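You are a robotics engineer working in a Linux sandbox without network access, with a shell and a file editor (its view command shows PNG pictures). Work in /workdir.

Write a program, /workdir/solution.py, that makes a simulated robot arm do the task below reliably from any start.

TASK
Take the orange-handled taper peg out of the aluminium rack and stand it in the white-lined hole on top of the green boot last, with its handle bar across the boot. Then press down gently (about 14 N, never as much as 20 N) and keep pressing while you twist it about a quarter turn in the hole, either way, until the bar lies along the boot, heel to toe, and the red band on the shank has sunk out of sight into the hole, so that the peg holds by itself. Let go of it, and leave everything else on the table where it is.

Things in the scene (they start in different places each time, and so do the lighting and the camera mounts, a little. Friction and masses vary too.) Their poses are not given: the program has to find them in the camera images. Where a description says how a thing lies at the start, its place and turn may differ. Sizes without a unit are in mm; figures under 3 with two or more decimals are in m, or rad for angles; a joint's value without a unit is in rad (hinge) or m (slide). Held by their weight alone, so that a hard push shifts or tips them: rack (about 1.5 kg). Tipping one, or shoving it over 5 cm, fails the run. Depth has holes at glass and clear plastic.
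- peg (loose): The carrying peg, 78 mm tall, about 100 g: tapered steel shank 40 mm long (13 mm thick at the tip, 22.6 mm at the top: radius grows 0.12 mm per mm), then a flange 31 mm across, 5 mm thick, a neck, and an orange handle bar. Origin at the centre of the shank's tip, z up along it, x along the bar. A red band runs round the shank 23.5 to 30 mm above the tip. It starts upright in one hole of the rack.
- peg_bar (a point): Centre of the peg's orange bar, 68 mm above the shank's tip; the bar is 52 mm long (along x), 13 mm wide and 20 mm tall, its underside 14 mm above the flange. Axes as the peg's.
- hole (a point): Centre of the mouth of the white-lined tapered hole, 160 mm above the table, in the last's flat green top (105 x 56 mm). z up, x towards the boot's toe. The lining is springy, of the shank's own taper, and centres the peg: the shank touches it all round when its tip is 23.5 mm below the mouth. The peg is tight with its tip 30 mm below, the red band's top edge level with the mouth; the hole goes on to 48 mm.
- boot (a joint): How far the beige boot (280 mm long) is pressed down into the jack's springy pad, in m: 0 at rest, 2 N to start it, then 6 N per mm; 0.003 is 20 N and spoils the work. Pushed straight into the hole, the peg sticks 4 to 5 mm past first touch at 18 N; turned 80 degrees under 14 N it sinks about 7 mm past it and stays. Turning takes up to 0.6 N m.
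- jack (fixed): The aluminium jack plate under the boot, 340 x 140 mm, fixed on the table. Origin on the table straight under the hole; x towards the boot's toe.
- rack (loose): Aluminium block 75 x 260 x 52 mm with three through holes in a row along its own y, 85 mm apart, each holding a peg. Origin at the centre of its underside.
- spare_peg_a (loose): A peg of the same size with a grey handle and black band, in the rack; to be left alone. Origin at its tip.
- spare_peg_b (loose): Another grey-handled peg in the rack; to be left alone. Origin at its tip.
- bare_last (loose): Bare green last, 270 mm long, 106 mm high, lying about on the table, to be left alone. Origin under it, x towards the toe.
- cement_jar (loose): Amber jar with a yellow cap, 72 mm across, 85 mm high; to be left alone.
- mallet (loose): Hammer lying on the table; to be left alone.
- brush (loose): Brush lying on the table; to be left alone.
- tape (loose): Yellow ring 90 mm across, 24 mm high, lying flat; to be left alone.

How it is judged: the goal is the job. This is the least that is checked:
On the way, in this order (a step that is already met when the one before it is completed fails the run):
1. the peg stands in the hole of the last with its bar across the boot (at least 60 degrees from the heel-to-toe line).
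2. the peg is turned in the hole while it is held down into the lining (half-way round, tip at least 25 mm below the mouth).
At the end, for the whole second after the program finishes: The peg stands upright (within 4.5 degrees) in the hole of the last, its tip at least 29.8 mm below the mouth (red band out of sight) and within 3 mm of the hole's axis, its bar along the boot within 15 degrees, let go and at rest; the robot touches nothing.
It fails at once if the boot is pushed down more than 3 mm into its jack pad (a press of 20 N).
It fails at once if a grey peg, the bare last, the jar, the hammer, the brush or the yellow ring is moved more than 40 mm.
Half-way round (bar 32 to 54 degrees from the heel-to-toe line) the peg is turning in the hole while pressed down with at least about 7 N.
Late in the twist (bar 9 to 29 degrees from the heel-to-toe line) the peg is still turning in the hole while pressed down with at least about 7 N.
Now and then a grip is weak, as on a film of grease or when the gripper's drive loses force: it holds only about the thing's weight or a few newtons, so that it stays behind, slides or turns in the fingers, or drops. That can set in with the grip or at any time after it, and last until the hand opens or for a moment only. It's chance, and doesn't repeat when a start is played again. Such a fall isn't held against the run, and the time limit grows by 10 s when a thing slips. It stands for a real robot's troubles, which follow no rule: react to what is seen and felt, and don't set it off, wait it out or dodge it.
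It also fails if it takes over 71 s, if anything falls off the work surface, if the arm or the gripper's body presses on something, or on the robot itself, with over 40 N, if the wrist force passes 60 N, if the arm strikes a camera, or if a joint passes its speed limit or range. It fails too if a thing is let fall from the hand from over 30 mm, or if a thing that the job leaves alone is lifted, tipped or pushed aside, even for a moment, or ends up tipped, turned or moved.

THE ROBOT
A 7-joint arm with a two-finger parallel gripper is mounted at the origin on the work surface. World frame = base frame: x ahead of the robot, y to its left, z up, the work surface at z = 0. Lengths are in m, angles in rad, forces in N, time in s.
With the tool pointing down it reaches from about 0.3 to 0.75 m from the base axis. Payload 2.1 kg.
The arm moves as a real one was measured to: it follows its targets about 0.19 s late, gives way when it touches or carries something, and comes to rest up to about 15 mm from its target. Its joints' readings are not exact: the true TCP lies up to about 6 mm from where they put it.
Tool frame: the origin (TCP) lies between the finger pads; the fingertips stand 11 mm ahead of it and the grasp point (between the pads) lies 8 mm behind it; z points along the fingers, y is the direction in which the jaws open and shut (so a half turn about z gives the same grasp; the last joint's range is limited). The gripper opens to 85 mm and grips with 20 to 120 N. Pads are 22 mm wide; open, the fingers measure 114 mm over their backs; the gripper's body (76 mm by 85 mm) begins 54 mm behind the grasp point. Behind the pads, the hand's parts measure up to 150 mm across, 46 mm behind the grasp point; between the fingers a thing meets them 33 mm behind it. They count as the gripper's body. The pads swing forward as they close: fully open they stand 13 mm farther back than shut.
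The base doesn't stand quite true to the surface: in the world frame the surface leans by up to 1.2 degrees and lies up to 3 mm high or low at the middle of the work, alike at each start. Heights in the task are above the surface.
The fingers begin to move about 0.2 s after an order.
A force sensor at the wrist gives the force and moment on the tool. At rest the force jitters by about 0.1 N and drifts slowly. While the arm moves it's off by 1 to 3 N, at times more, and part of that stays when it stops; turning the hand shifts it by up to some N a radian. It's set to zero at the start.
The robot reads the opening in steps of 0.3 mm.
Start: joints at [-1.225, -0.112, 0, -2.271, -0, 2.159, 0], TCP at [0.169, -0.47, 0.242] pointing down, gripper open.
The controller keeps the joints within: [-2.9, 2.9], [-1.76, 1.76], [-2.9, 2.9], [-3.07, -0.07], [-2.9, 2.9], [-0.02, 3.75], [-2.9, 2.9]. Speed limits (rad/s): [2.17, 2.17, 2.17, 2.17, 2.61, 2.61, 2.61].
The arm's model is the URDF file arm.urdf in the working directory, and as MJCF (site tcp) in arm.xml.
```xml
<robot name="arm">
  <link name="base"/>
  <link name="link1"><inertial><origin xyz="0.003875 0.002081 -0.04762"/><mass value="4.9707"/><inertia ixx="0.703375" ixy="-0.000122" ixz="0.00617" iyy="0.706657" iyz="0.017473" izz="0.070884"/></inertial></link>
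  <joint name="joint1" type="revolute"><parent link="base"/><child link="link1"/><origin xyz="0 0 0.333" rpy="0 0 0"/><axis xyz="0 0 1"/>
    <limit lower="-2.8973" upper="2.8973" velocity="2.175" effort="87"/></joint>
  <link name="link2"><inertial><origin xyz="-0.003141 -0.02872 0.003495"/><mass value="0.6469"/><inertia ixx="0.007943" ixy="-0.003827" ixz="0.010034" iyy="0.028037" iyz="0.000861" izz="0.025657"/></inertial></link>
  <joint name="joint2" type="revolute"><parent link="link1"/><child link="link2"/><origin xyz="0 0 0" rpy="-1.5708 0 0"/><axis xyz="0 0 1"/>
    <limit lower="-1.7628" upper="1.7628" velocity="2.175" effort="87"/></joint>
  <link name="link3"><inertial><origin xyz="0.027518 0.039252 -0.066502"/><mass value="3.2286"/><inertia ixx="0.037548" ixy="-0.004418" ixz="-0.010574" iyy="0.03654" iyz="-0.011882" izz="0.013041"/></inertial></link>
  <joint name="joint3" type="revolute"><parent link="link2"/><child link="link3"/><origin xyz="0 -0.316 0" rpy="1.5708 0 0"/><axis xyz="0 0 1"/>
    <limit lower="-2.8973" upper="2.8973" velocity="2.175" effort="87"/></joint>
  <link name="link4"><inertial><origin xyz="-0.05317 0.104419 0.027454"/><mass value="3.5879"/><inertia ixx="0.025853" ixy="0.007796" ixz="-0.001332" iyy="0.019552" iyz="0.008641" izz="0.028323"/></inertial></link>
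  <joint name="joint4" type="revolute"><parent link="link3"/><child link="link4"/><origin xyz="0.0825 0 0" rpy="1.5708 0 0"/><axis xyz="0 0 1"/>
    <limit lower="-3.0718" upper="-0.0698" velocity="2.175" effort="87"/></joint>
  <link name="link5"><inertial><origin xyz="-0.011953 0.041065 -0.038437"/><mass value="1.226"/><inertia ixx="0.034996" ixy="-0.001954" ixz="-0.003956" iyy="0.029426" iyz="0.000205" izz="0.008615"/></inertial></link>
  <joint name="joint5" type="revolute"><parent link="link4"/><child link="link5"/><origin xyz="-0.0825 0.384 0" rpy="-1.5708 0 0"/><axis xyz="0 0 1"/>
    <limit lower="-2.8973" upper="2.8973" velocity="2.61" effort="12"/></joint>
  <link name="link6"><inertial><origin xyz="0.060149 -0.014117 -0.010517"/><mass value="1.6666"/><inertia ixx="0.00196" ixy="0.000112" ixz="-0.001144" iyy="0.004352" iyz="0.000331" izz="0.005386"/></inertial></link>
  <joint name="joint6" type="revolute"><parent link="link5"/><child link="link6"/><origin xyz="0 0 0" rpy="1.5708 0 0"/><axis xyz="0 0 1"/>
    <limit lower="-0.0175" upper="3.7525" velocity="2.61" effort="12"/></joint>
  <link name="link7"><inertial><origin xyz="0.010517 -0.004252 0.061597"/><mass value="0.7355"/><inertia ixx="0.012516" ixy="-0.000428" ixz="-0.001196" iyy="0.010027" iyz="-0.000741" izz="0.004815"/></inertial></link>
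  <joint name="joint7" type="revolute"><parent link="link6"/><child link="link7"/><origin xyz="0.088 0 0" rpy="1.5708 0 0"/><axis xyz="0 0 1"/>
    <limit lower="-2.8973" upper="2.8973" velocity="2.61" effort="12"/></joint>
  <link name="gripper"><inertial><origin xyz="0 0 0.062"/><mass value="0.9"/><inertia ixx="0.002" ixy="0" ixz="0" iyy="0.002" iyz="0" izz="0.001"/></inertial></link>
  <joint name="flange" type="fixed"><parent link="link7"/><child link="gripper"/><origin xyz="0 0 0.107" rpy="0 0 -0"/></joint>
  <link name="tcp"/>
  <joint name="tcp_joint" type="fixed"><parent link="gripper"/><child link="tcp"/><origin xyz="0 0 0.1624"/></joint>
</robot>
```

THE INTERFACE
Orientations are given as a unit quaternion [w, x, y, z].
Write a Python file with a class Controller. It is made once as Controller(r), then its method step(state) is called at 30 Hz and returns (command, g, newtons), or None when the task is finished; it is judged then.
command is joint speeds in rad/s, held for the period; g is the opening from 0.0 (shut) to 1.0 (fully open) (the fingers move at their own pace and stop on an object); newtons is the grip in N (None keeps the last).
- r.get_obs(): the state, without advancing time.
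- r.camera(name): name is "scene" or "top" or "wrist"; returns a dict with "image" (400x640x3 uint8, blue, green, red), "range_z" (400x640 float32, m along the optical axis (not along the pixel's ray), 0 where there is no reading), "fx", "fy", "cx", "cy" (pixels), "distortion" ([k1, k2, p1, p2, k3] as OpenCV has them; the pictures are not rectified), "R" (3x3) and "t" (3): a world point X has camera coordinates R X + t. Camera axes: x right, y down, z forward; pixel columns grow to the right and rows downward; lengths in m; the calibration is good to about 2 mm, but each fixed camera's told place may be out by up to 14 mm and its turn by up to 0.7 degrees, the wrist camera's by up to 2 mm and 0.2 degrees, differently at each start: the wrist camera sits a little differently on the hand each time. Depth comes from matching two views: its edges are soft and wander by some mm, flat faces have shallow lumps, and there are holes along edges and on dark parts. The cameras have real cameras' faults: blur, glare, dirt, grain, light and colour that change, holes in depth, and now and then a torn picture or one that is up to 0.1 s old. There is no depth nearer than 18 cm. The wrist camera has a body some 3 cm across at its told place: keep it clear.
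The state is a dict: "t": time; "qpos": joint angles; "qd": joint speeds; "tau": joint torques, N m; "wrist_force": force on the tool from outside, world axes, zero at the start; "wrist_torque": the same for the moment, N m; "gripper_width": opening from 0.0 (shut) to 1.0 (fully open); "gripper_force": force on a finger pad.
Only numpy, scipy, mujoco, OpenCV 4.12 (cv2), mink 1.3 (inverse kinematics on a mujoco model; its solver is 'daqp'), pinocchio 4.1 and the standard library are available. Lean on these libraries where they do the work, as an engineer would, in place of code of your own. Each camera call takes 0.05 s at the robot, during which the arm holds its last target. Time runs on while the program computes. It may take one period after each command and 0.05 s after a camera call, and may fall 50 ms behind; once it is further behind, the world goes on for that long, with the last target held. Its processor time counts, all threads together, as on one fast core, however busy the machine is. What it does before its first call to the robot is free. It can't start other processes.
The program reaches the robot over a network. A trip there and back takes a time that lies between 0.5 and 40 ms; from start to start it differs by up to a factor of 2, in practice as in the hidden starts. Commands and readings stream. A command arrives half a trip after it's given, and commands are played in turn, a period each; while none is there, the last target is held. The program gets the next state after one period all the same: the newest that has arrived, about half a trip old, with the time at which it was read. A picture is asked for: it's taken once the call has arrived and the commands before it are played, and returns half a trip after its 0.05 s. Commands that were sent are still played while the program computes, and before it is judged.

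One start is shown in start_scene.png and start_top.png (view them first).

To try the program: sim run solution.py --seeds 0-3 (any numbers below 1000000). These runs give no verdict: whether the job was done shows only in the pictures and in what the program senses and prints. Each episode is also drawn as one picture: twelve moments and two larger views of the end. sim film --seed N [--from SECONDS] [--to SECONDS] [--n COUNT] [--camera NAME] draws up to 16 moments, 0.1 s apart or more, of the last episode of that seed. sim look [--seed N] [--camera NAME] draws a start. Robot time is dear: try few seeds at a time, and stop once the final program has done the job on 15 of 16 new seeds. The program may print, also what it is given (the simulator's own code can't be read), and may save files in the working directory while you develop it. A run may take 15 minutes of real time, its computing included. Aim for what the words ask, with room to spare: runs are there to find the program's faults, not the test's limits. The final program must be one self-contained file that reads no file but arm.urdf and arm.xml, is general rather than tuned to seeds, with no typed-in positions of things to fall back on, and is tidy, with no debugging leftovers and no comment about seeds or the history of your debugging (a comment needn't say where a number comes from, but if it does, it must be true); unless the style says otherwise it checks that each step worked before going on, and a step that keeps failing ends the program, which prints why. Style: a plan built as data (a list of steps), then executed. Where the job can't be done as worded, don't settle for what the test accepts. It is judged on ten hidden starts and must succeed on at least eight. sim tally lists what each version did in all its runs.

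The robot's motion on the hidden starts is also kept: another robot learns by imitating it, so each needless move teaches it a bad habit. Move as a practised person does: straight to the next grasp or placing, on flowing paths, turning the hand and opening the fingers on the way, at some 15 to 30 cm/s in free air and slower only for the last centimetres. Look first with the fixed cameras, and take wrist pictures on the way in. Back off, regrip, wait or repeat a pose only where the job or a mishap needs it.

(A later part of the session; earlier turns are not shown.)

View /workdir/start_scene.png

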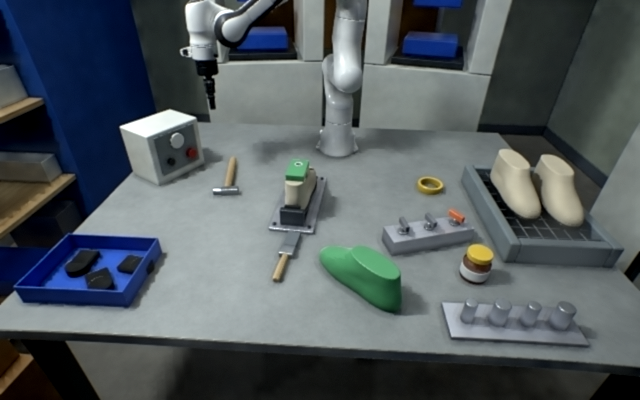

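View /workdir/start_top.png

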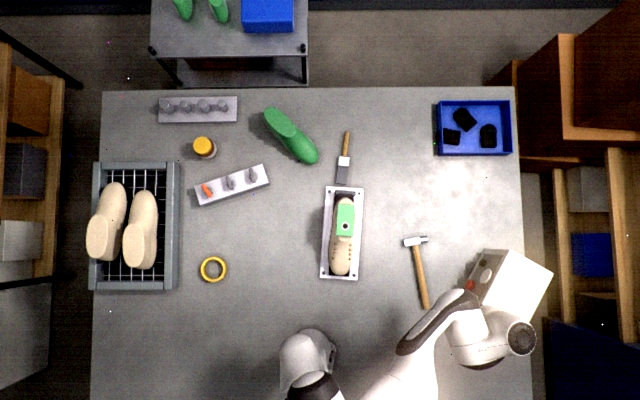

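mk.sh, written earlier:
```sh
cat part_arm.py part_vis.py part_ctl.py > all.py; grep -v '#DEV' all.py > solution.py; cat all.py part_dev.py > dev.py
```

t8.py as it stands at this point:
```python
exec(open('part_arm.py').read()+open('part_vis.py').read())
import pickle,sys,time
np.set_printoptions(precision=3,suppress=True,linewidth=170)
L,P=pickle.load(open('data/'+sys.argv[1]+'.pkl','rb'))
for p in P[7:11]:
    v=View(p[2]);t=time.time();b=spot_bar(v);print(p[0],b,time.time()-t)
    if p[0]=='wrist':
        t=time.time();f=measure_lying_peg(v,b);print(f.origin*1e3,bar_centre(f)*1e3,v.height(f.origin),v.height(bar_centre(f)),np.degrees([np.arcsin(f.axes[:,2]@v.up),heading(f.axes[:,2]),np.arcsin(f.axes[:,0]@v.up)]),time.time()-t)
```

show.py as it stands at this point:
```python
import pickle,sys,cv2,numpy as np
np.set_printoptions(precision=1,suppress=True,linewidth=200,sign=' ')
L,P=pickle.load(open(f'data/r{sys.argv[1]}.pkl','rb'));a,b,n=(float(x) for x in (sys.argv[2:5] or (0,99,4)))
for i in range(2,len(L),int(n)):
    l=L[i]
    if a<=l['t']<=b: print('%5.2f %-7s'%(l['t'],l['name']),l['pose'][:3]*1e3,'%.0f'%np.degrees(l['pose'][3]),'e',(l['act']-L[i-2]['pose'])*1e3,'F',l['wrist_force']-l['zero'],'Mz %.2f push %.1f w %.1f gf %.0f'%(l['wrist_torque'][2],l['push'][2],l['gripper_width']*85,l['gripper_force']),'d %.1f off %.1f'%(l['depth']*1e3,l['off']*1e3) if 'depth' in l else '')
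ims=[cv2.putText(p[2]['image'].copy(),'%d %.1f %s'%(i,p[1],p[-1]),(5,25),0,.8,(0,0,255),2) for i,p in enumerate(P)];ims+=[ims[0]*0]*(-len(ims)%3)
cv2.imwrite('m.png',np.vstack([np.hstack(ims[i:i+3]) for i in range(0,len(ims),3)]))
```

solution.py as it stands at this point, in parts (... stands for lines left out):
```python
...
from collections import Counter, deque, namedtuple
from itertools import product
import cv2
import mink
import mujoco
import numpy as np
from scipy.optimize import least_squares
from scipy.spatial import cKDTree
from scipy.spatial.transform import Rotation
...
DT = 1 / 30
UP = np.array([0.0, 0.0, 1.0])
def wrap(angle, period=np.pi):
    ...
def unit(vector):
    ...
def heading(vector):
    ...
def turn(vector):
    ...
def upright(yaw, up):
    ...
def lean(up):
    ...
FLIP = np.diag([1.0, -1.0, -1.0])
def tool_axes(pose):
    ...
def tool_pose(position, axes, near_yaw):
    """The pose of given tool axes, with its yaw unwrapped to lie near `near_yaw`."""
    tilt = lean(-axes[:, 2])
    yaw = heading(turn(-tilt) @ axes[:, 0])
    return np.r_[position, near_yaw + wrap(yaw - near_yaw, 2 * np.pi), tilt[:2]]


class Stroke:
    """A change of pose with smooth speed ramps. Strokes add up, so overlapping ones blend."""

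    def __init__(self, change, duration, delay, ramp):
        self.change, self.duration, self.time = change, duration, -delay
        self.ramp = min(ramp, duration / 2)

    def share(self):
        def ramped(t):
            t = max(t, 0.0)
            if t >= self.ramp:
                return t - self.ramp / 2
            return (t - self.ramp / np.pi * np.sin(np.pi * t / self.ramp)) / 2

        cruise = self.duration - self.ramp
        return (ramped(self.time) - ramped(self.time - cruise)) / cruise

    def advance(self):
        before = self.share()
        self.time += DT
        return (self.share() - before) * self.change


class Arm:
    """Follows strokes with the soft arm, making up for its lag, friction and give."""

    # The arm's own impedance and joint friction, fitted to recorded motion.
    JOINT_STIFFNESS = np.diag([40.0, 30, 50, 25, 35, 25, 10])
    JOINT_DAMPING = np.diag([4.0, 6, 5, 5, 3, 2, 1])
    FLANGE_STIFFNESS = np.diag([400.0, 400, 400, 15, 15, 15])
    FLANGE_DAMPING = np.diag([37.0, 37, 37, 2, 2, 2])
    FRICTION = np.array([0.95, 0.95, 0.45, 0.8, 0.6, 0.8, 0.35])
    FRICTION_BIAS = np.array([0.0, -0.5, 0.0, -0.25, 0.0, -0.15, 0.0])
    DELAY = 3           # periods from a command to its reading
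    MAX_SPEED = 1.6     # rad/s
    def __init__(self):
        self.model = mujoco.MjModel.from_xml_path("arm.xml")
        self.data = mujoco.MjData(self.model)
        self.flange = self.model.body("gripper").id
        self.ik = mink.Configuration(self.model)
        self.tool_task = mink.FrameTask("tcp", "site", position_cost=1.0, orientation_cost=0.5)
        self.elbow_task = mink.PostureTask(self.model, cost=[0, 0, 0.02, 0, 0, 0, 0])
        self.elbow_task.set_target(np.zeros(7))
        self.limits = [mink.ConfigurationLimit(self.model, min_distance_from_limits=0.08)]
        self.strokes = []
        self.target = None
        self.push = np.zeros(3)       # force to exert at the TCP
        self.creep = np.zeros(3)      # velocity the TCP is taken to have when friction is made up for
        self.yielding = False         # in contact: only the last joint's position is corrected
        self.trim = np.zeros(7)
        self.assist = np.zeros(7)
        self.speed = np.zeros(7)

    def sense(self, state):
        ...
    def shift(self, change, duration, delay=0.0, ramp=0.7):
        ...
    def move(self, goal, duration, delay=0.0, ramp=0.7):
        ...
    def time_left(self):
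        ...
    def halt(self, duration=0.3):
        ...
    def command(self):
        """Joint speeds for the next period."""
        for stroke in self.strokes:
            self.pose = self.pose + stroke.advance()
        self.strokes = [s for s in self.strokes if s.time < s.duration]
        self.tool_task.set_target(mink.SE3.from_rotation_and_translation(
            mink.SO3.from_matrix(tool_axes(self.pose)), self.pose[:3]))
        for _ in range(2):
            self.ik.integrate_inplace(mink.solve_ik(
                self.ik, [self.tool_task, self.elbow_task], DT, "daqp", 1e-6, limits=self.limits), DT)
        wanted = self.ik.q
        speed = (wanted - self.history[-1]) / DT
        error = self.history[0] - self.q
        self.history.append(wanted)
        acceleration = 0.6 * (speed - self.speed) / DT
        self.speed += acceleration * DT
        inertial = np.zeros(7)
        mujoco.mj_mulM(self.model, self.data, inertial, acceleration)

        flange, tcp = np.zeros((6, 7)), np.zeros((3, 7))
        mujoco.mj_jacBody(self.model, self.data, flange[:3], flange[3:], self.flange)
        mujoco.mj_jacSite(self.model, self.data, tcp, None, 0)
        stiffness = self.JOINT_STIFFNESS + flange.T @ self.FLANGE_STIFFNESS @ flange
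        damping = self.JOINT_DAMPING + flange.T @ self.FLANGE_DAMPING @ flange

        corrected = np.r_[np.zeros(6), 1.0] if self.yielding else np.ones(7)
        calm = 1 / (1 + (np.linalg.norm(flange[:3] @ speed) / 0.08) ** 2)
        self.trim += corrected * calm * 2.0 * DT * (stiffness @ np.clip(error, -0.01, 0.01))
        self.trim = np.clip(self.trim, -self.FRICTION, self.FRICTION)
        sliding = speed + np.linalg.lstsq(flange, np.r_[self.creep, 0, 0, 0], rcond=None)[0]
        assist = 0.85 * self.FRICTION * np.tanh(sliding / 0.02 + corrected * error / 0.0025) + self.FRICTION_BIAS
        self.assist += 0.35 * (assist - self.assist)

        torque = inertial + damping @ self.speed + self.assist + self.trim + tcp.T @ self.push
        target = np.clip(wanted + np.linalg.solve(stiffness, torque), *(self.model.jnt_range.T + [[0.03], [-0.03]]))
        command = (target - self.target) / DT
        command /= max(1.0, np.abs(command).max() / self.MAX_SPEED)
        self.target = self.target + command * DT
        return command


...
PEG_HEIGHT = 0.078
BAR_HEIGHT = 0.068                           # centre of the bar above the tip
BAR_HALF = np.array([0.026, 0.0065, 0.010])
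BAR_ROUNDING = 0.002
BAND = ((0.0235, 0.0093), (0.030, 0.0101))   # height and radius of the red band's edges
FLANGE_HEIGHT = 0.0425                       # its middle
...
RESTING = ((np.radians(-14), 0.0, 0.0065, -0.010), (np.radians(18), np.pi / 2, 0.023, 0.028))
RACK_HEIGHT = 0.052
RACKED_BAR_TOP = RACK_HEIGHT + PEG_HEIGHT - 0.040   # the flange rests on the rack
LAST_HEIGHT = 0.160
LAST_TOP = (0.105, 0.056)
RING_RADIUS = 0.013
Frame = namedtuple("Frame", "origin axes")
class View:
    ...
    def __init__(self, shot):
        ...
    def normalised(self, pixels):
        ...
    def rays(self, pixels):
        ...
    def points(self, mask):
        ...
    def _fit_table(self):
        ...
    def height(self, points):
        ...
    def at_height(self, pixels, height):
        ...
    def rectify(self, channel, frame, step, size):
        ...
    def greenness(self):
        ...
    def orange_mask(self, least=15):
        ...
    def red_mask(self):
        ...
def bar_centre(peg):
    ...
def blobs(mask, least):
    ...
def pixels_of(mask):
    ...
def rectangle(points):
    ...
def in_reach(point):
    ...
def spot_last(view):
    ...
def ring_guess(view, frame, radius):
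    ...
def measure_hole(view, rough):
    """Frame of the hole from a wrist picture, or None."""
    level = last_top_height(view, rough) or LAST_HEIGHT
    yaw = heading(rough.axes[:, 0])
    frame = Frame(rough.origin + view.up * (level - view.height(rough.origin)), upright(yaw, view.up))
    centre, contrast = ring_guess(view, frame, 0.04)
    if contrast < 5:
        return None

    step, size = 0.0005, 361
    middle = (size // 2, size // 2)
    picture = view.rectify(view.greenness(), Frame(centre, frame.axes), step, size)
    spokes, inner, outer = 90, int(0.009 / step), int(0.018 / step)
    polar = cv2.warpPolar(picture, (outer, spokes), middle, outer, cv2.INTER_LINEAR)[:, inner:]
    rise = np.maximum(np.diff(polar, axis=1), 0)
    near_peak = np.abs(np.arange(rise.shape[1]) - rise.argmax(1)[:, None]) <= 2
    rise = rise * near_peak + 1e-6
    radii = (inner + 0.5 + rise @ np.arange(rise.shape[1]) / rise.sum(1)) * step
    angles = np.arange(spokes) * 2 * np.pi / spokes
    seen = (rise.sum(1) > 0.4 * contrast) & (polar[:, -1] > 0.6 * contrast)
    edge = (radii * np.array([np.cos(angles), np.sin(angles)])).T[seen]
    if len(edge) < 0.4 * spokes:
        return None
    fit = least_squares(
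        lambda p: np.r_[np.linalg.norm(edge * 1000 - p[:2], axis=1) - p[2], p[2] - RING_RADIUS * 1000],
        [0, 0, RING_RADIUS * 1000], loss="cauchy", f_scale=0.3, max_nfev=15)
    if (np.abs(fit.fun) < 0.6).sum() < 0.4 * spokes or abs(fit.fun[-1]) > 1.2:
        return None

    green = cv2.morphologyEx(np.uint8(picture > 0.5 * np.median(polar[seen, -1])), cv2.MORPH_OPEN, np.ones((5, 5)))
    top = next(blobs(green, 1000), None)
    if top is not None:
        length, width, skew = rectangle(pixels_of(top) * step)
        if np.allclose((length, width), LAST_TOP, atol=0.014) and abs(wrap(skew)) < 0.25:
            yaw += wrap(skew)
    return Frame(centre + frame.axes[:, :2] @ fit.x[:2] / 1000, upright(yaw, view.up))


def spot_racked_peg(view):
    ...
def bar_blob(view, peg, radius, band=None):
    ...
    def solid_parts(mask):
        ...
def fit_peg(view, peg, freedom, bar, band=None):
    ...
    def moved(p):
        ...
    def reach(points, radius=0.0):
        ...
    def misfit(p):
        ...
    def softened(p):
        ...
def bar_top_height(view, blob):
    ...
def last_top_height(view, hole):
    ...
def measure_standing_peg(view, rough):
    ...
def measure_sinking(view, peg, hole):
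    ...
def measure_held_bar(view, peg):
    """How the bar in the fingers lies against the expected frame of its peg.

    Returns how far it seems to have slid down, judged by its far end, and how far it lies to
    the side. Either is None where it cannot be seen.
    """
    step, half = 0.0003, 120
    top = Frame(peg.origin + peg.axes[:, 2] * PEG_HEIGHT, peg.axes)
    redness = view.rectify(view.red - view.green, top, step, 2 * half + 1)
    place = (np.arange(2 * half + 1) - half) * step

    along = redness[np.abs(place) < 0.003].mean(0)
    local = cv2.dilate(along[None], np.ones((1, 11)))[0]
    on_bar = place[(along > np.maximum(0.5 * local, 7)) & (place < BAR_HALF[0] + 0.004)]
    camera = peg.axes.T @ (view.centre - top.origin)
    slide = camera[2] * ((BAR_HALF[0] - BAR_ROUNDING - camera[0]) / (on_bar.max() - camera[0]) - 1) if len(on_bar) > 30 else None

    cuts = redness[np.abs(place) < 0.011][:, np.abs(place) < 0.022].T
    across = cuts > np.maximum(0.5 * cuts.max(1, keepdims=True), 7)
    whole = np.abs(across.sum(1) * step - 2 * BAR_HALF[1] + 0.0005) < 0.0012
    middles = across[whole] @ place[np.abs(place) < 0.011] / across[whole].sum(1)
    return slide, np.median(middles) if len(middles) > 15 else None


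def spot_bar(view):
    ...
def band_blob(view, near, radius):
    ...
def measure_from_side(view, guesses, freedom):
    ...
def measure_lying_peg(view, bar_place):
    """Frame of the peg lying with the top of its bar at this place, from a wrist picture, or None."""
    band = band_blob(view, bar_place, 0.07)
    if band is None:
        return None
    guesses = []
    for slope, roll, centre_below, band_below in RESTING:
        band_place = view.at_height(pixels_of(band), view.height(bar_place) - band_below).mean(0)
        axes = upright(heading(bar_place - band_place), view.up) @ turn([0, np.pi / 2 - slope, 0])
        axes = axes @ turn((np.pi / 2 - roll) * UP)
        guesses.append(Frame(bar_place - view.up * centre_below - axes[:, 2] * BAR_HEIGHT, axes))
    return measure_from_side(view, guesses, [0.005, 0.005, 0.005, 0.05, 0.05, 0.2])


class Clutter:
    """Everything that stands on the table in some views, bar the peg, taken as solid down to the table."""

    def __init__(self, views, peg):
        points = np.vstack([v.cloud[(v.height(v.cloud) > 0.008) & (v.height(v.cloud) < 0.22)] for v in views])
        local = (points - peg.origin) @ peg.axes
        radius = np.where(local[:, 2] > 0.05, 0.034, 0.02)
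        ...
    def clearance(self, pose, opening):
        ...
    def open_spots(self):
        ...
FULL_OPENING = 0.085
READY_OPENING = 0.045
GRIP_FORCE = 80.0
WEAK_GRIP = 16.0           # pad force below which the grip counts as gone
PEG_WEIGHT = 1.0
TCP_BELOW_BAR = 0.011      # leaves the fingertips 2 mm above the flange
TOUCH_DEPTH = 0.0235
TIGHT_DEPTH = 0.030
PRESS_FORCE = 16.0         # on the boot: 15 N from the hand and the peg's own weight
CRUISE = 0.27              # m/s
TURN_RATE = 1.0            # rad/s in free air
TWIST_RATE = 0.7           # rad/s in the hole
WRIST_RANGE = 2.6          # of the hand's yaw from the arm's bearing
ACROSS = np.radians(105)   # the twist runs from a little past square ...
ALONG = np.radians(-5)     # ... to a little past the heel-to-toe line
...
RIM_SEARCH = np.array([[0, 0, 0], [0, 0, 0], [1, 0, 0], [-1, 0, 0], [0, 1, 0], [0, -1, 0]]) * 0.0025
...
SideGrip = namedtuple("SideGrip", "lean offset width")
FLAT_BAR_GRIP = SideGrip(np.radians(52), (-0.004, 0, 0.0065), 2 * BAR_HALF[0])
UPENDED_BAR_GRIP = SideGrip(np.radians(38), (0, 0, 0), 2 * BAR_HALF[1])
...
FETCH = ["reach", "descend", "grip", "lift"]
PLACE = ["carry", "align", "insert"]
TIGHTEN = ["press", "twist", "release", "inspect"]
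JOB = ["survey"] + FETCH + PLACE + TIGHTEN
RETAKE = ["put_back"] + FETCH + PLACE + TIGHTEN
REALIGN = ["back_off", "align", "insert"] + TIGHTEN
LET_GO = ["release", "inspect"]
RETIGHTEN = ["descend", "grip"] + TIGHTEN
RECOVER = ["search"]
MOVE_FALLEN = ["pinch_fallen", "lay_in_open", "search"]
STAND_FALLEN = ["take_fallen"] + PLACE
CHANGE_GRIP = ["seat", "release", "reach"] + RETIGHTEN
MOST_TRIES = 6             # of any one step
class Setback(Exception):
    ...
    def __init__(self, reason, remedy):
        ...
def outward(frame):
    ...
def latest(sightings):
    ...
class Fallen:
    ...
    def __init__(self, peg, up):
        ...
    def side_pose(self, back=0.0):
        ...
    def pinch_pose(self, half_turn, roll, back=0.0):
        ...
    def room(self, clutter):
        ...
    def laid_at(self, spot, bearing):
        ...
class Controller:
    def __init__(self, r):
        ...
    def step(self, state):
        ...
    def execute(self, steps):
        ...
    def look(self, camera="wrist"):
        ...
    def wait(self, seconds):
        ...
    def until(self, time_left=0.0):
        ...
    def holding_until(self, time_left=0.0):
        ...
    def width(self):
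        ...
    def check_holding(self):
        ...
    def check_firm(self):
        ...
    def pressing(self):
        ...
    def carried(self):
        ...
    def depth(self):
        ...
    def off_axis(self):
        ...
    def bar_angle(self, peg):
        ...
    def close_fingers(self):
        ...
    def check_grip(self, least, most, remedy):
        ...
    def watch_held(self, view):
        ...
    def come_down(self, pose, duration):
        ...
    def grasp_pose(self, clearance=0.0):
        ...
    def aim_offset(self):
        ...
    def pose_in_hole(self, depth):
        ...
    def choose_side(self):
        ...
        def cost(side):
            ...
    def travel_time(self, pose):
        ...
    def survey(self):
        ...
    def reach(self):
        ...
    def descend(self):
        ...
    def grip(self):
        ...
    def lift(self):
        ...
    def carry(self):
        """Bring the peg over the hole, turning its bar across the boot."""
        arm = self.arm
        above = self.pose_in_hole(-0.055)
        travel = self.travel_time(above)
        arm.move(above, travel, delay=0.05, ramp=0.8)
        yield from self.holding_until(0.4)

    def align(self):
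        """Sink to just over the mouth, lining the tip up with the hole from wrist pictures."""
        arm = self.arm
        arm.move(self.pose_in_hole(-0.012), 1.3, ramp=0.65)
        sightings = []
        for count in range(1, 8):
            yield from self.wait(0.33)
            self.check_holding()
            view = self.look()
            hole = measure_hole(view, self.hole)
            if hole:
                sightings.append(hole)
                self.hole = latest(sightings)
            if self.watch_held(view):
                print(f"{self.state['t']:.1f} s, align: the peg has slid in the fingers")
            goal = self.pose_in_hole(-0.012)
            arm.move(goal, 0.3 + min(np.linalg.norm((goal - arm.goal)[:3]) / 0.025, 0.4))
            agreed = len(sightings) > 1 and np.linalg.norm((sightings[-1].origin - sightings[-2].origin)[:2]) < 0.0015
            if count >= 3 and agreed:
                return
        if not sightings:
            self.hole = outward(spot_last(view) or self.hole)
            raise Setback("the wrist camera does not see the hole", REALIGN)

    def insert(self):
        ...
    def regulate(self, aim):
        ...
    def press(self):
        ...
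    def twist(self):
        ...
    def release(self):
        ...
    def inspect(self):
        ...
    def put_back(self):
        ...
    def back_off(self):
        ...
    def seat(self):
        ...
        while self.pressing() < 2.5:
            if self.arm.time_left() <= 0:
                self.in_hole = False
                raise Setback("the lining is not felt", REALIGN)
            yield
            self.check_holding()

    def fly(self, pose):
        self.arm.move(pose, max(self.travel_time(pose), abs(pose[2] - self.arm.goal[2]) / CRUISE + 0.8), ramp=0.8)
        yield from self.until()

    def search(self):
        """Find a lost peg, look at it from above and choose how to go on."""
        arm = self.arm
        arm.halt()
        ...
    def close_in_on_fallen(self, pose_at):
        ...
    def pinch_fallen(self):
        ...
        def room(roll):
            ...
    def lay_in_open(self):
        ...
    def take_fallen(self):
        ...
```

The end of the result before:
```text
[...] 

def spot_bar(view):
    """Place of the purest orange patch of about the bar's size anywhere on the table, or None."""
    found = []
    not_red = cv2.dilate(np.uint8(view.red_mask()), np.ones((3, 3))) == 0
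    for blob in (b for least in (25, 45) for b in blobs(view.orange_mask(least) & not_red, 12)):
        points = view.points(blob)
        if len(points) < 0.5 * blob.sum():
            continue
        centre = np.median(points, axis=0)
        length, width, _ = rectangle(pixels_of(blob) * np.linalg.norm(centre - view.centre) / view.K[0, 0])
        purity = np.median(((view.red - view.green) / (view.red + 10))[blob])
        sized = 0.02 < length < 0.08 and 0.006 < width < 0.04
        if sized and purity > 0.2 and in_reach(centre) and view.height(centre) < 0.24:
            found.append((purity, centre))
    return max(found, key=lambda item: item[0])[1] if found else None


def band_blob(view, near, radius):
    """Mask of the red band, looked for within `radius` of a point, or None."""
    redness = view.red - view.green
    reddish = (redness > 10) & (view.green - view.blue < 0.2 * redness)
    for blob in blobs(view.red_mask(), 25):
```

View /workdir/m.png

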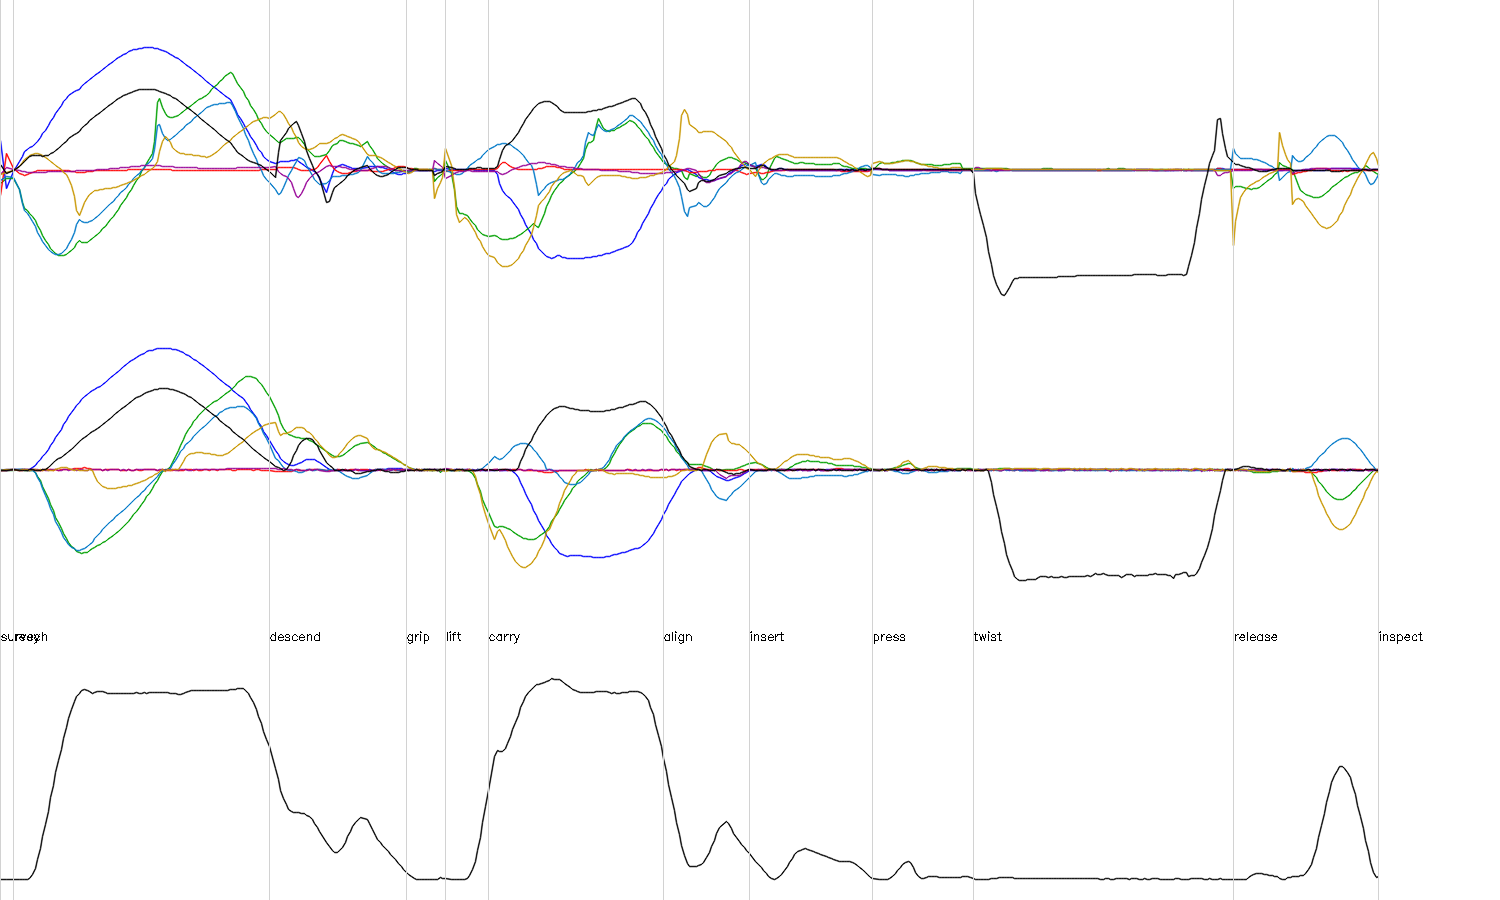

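```bash
cd /workdir; python - <<'E'
def rep(a,b):
    global s
    assert a in s,a
    s=s.replace(a,b)
s=open('part_vis.py').read()
rep('''    slide = camera[2] * ((BAR_HALF[0] - BAR_ROUNDING - camera[0]) / (on_bar.max() - camera[0]) - 1) if len(on_bar) > 30 else None
''','''    slide = None
    if len(on_bar) > 30:
        slide = camera[2] * ((BAR_HALF[0] - BAR_ROUNDING - camera[0]) / (on_bar.max() - camera[0]) - 1)
''')
rep("    step, size = 0.0005, 361\n","    # Find where the lining meets the green along spokes, and fit a circle to those that are not hidden.\n    step, size = 0.0005, 361\n")
rep("    green = cv2.morphologyEx(np.uint8(picture","    # The outline of the green top gives the heel-to-toe line.\n    green = cv2.morphologyEx(np.uint8(picture")
rep("bar the peg, taken","except the peg, taken")
open('part_vis.py','w').write(s)
s=open('part_arm.py').read()
rep("# The arm's own impedance and joint friction, fitted to recorded motion.","# An approximate model of the arm's own impedance and joint friction.")
rep("        corrected = np.r_","        # A slow integral trim, and torque against friction in the direction each joint has to go.\n        corrected = np.r_")
rep("        torque = inertial","        # The arm is a spring: a torque is had by setting its target off by torque over stiffness.\n        torque = inertial")
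rep("        self.target = None\n","        self.q = self.position = self.axes = None   # as read\n        self.pose = self.goal = None                # as planned: now, and when all strokes have run\n        self.target = self.history = None\n")
open('part_arm.py','w').write(s)
s=open('part_ctl.py').read()
rep("yield from self.holding_until(0.4)\n\n    def align","yield from self.holding_until(0.6)\n\n    def align")
rep("yield from self.wait(0.33)","yield from self.wait(0.53 if count == 1 else 0.3)")
rep("arm.move(self.pose_in_hole(-0.012), 1.3, ramp=0.65)","arm.move(self.pose_in_hole(-0.012), 1.5, ramp=0.6)")
rep("    def fly(self, pose):\n",'    def fly(self, pose):\n        """Go straight to a pose through free air."""\n')
open('part_ctl.py','w').write(s)
E
sh mk.sh; awk 'length>120{print FNR": "length}' solution.py; grep -n "print(" solution.py; sim run solution.py --seeds 100-105 | grep -v drawn
```

```text
779:                print(f"{self.state['t']:.1f} s, {trouble}")
782:            print(f"Giving up: {trouble}")
1015:                print(f"{self.state['t']:.1f} s, align: the peg has slid in the fingers")
1135:        print(f"Done at {self.state['t']:.1f} s: {report}.")
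seed 100: ran (18.74 s)
  peaks (forces smoothed over 0.04 s; joint_speed as a share of its limit): {'wrist_N': 15.16, 'joint_speed': 0.29}
  printed:
    Done at 17.4 s: tip 30.9 mm below the mouth, bar 5 degrees off the boot's line.
seed 101: ran (20.05 s)
  peaks (forces smoothed over 0.04 s; joint_speed as a share of its limit): {'wrist_N': 15.21, 'joint_speed': 0.38}
  printed:
    Done at 18.7 s: tip 30.8 mm below the mouth, bar 5 degrees off the boot's line.
seed 102: ran (31.77 s)
  peaks (forces smoothed over 0.04 s; joint_speed as a share of its limit): {'wrist_N': 15.68, 'joint_speed': 0.61}
  printed:
    18.2 s, inspect: the peg does not stand in the hole.
    Done at 30.4 s: tip 32.0 mm below the mouth, bar 4 degrees off the boot's line.
seed 103: ran (18.75 s)
  peaks (forces smoothed over 0.04 s; joint_speed as a share of its limit): {'wrist_N': 15.38, 'joint_speed': 0.35}
  printed:
    Done at 17.4 s: tip 30.7 mm below the mouth, bar 4 degrees off the boot's line.
seed 104: ran (19.64 s)
  peaks (forces smoothed over 0.04 s; joint_speed as a share of its limit): {'wrist_N': 15.39, 'joint_speed': 0.34}
  printed:
    Done at 18.3 s: tip 30.9 mm below the mouth, bar 5 degrees off the boot's line.
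seed 105: ran (18.57 s)
  peaks (forces smoothed over 0.04 s; joint_speed as a share of its limit): {'wrist_N': 15.6, 'joint_speed': 0.31}
  printed:
    Done at 17.2 s: tip 30.6 mm below the mouth, bar 4 degrees off the boot's line.
6 run
```

```bash
cd /workdir; sim run dev.py --seeds 102 | tee o.txt | grep -v -E "^    (held|peg|hole) "; K=$(grep -oP 'log \K\d+' o.txt); cat > t12.py <<'E'
exec(open('all.py').read())
import pickle,sys
np.set_printoptions(precision=1,suppress=True,linewidth=170)
L,P=pickle.load(open(f'data/r{sys.argv[1]}.pkl','rb'));ims=[]
F=fit_peg
def fit_peg(*a):
    r=F(*a);print('  misfit',r[1],r[0].origin*1e3);return r
for p in P:
    if p[-1] not in('inspect','reach','descend'):continue
    v=View(p[2]);peg=Frame(*p[6]);print(p[-1],peg.origin*1e3,p[7][0]*1e3);measure_standing_peg(v,peg);b=bar_blob(v,peg,.05);im=v.image.copy()
    if b is not None: im[b&~(cv2.erode(np.uint8(b),np.ones((3,3)))>0)]=(255,255,0)
    ims.append(cv2.resize(im[110:350,235:415],None,fx=2,fy=2))
ims=ims[:8];ims+=[ims[0]*0]*(8-len(ims));cv2.imwrite('m.png',np.vstack([np.hstack(ims[:4]),np.hstack(ims[4:])]))
E
echo $K; python t12.py $K
```

View /workdir/m.png

```text
seed 102: ran (31.77 s)
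  peaks (forces smoothed over 0.04 s; joint_speed as a share of its limit): {'wrist_N': 15.68, 'joint_speed': 0.61}
  printed:
    18.2 s, inspect: the peg does not stand in the hole.
    Done at 30.4 s: tip 32.0 mm below the mouth, bar 4 degrees off the boot's line.
    log 635288
seed 102 drawn, picture: /workdir/pics/film_39_102.png
1 run
635288
reach [581.9 185.4  27.8] [545.6 -58.3 172.1]
  misfit 0.24010470130087933 [577.7 172.8  19.3]
descend [577.7 172.8  19.3] [545.6 -58.3 172.1]
  misfit 0.2242061306599654 [576.7 174.5  19.4]
descend [576.7 174.5  19.3] [545.6 -58.3 172.1]
  misfit 0.285231744854137 [576.4 175.2  19.3]
inspect [534.6 -69.2 133.8] [535.2 -71.  164.6]
  misfit inf [535.8 -72.  133.9]
inspect [534.6 -69.2 133.8] [535.2 -71.  164.6]
  misfit inf [536.2 -71.8 133.7]
inspect [534.6 -69.2 133.8] [535.2 -71.  164.6]
  misfit inf [538.5 -72.1 133.8]
inspect [534.6 -69.2 133.8] [535.2 -71.  164.6]
  misfit inf [537.7 -71.9 133.8]
inspect [534.6 -69.2 133.8] [535.2 -71.  164.6]
  misfit inf [538.7 -72.  133.8]
reach [531.3 -72.5 133.5] [535.2 -71.  164.6]
  misfit 0.2586620034730905 [535.1 -71.5 133.9]
descend [535.1 -71.5 133.9] [535.2 -71.  164.6]
  misfit inf [539.5 -71.8 133.9]
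descend [535.1 -71.5 133.9] [535.2 -71.  164.6]
  misfit inf [550.7 -70.6 133.9]
inspect [535.1 -69.9 132.8] [535.2 -71.  164.6]
  misfit 0.3367835755858131 [534.7 -71.3 132.7]
inspect [534.7 -71.3 132.7] [535.2 -71.  164.6]
  misfit inf [544.2 -71.8 132.6]
inspect [534.7 -71.3 132.7] [535.2 -71.  164.6]
  misfit 0.4000168430623064 [535.  -71.4 132.6]
```

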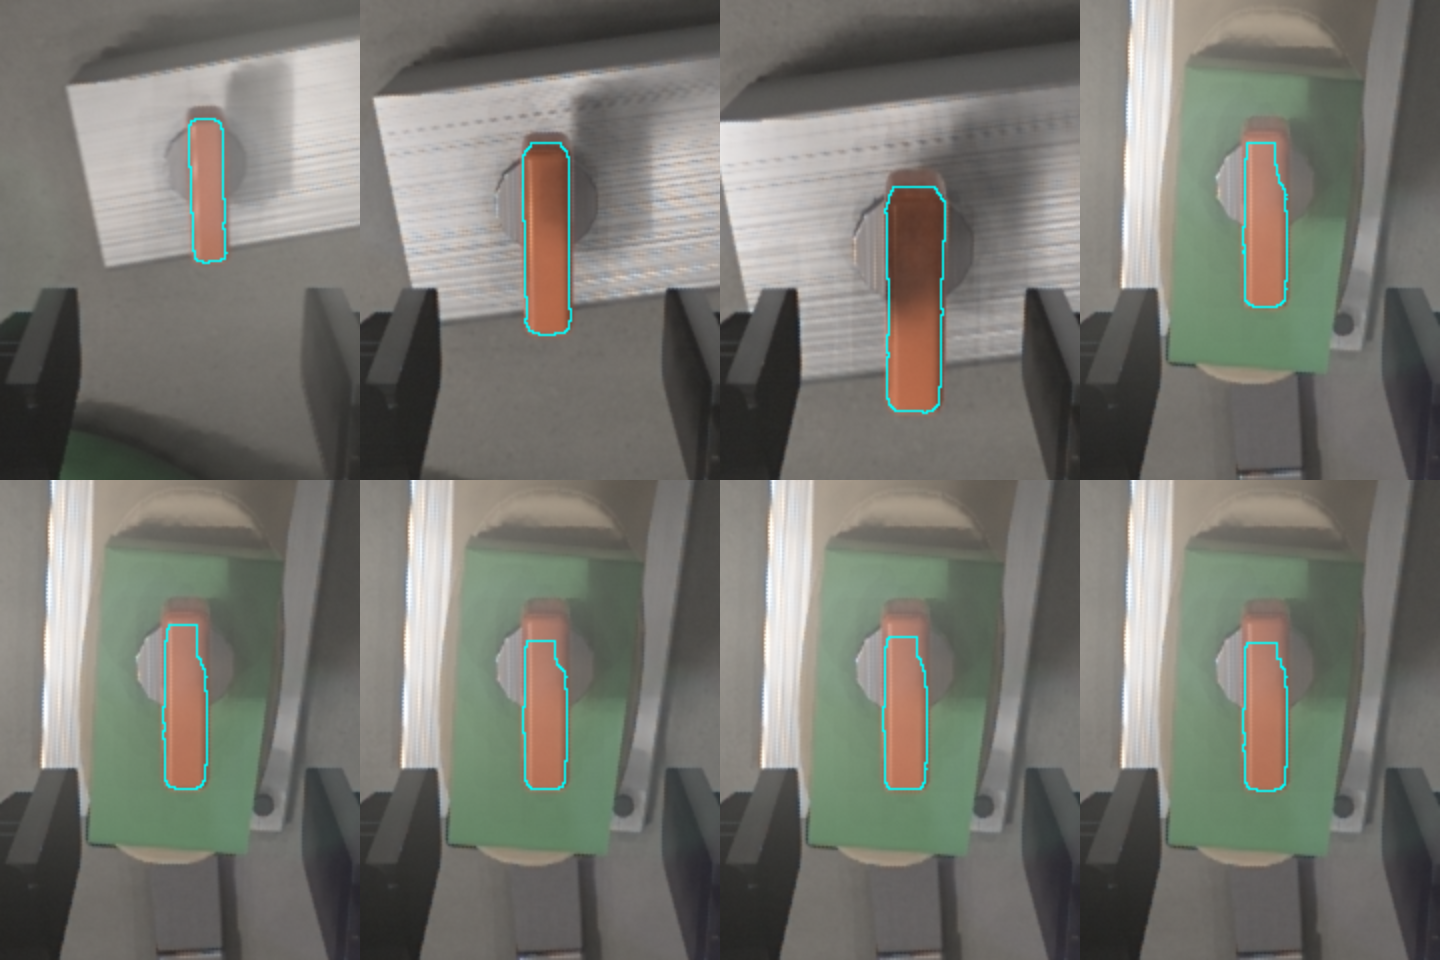

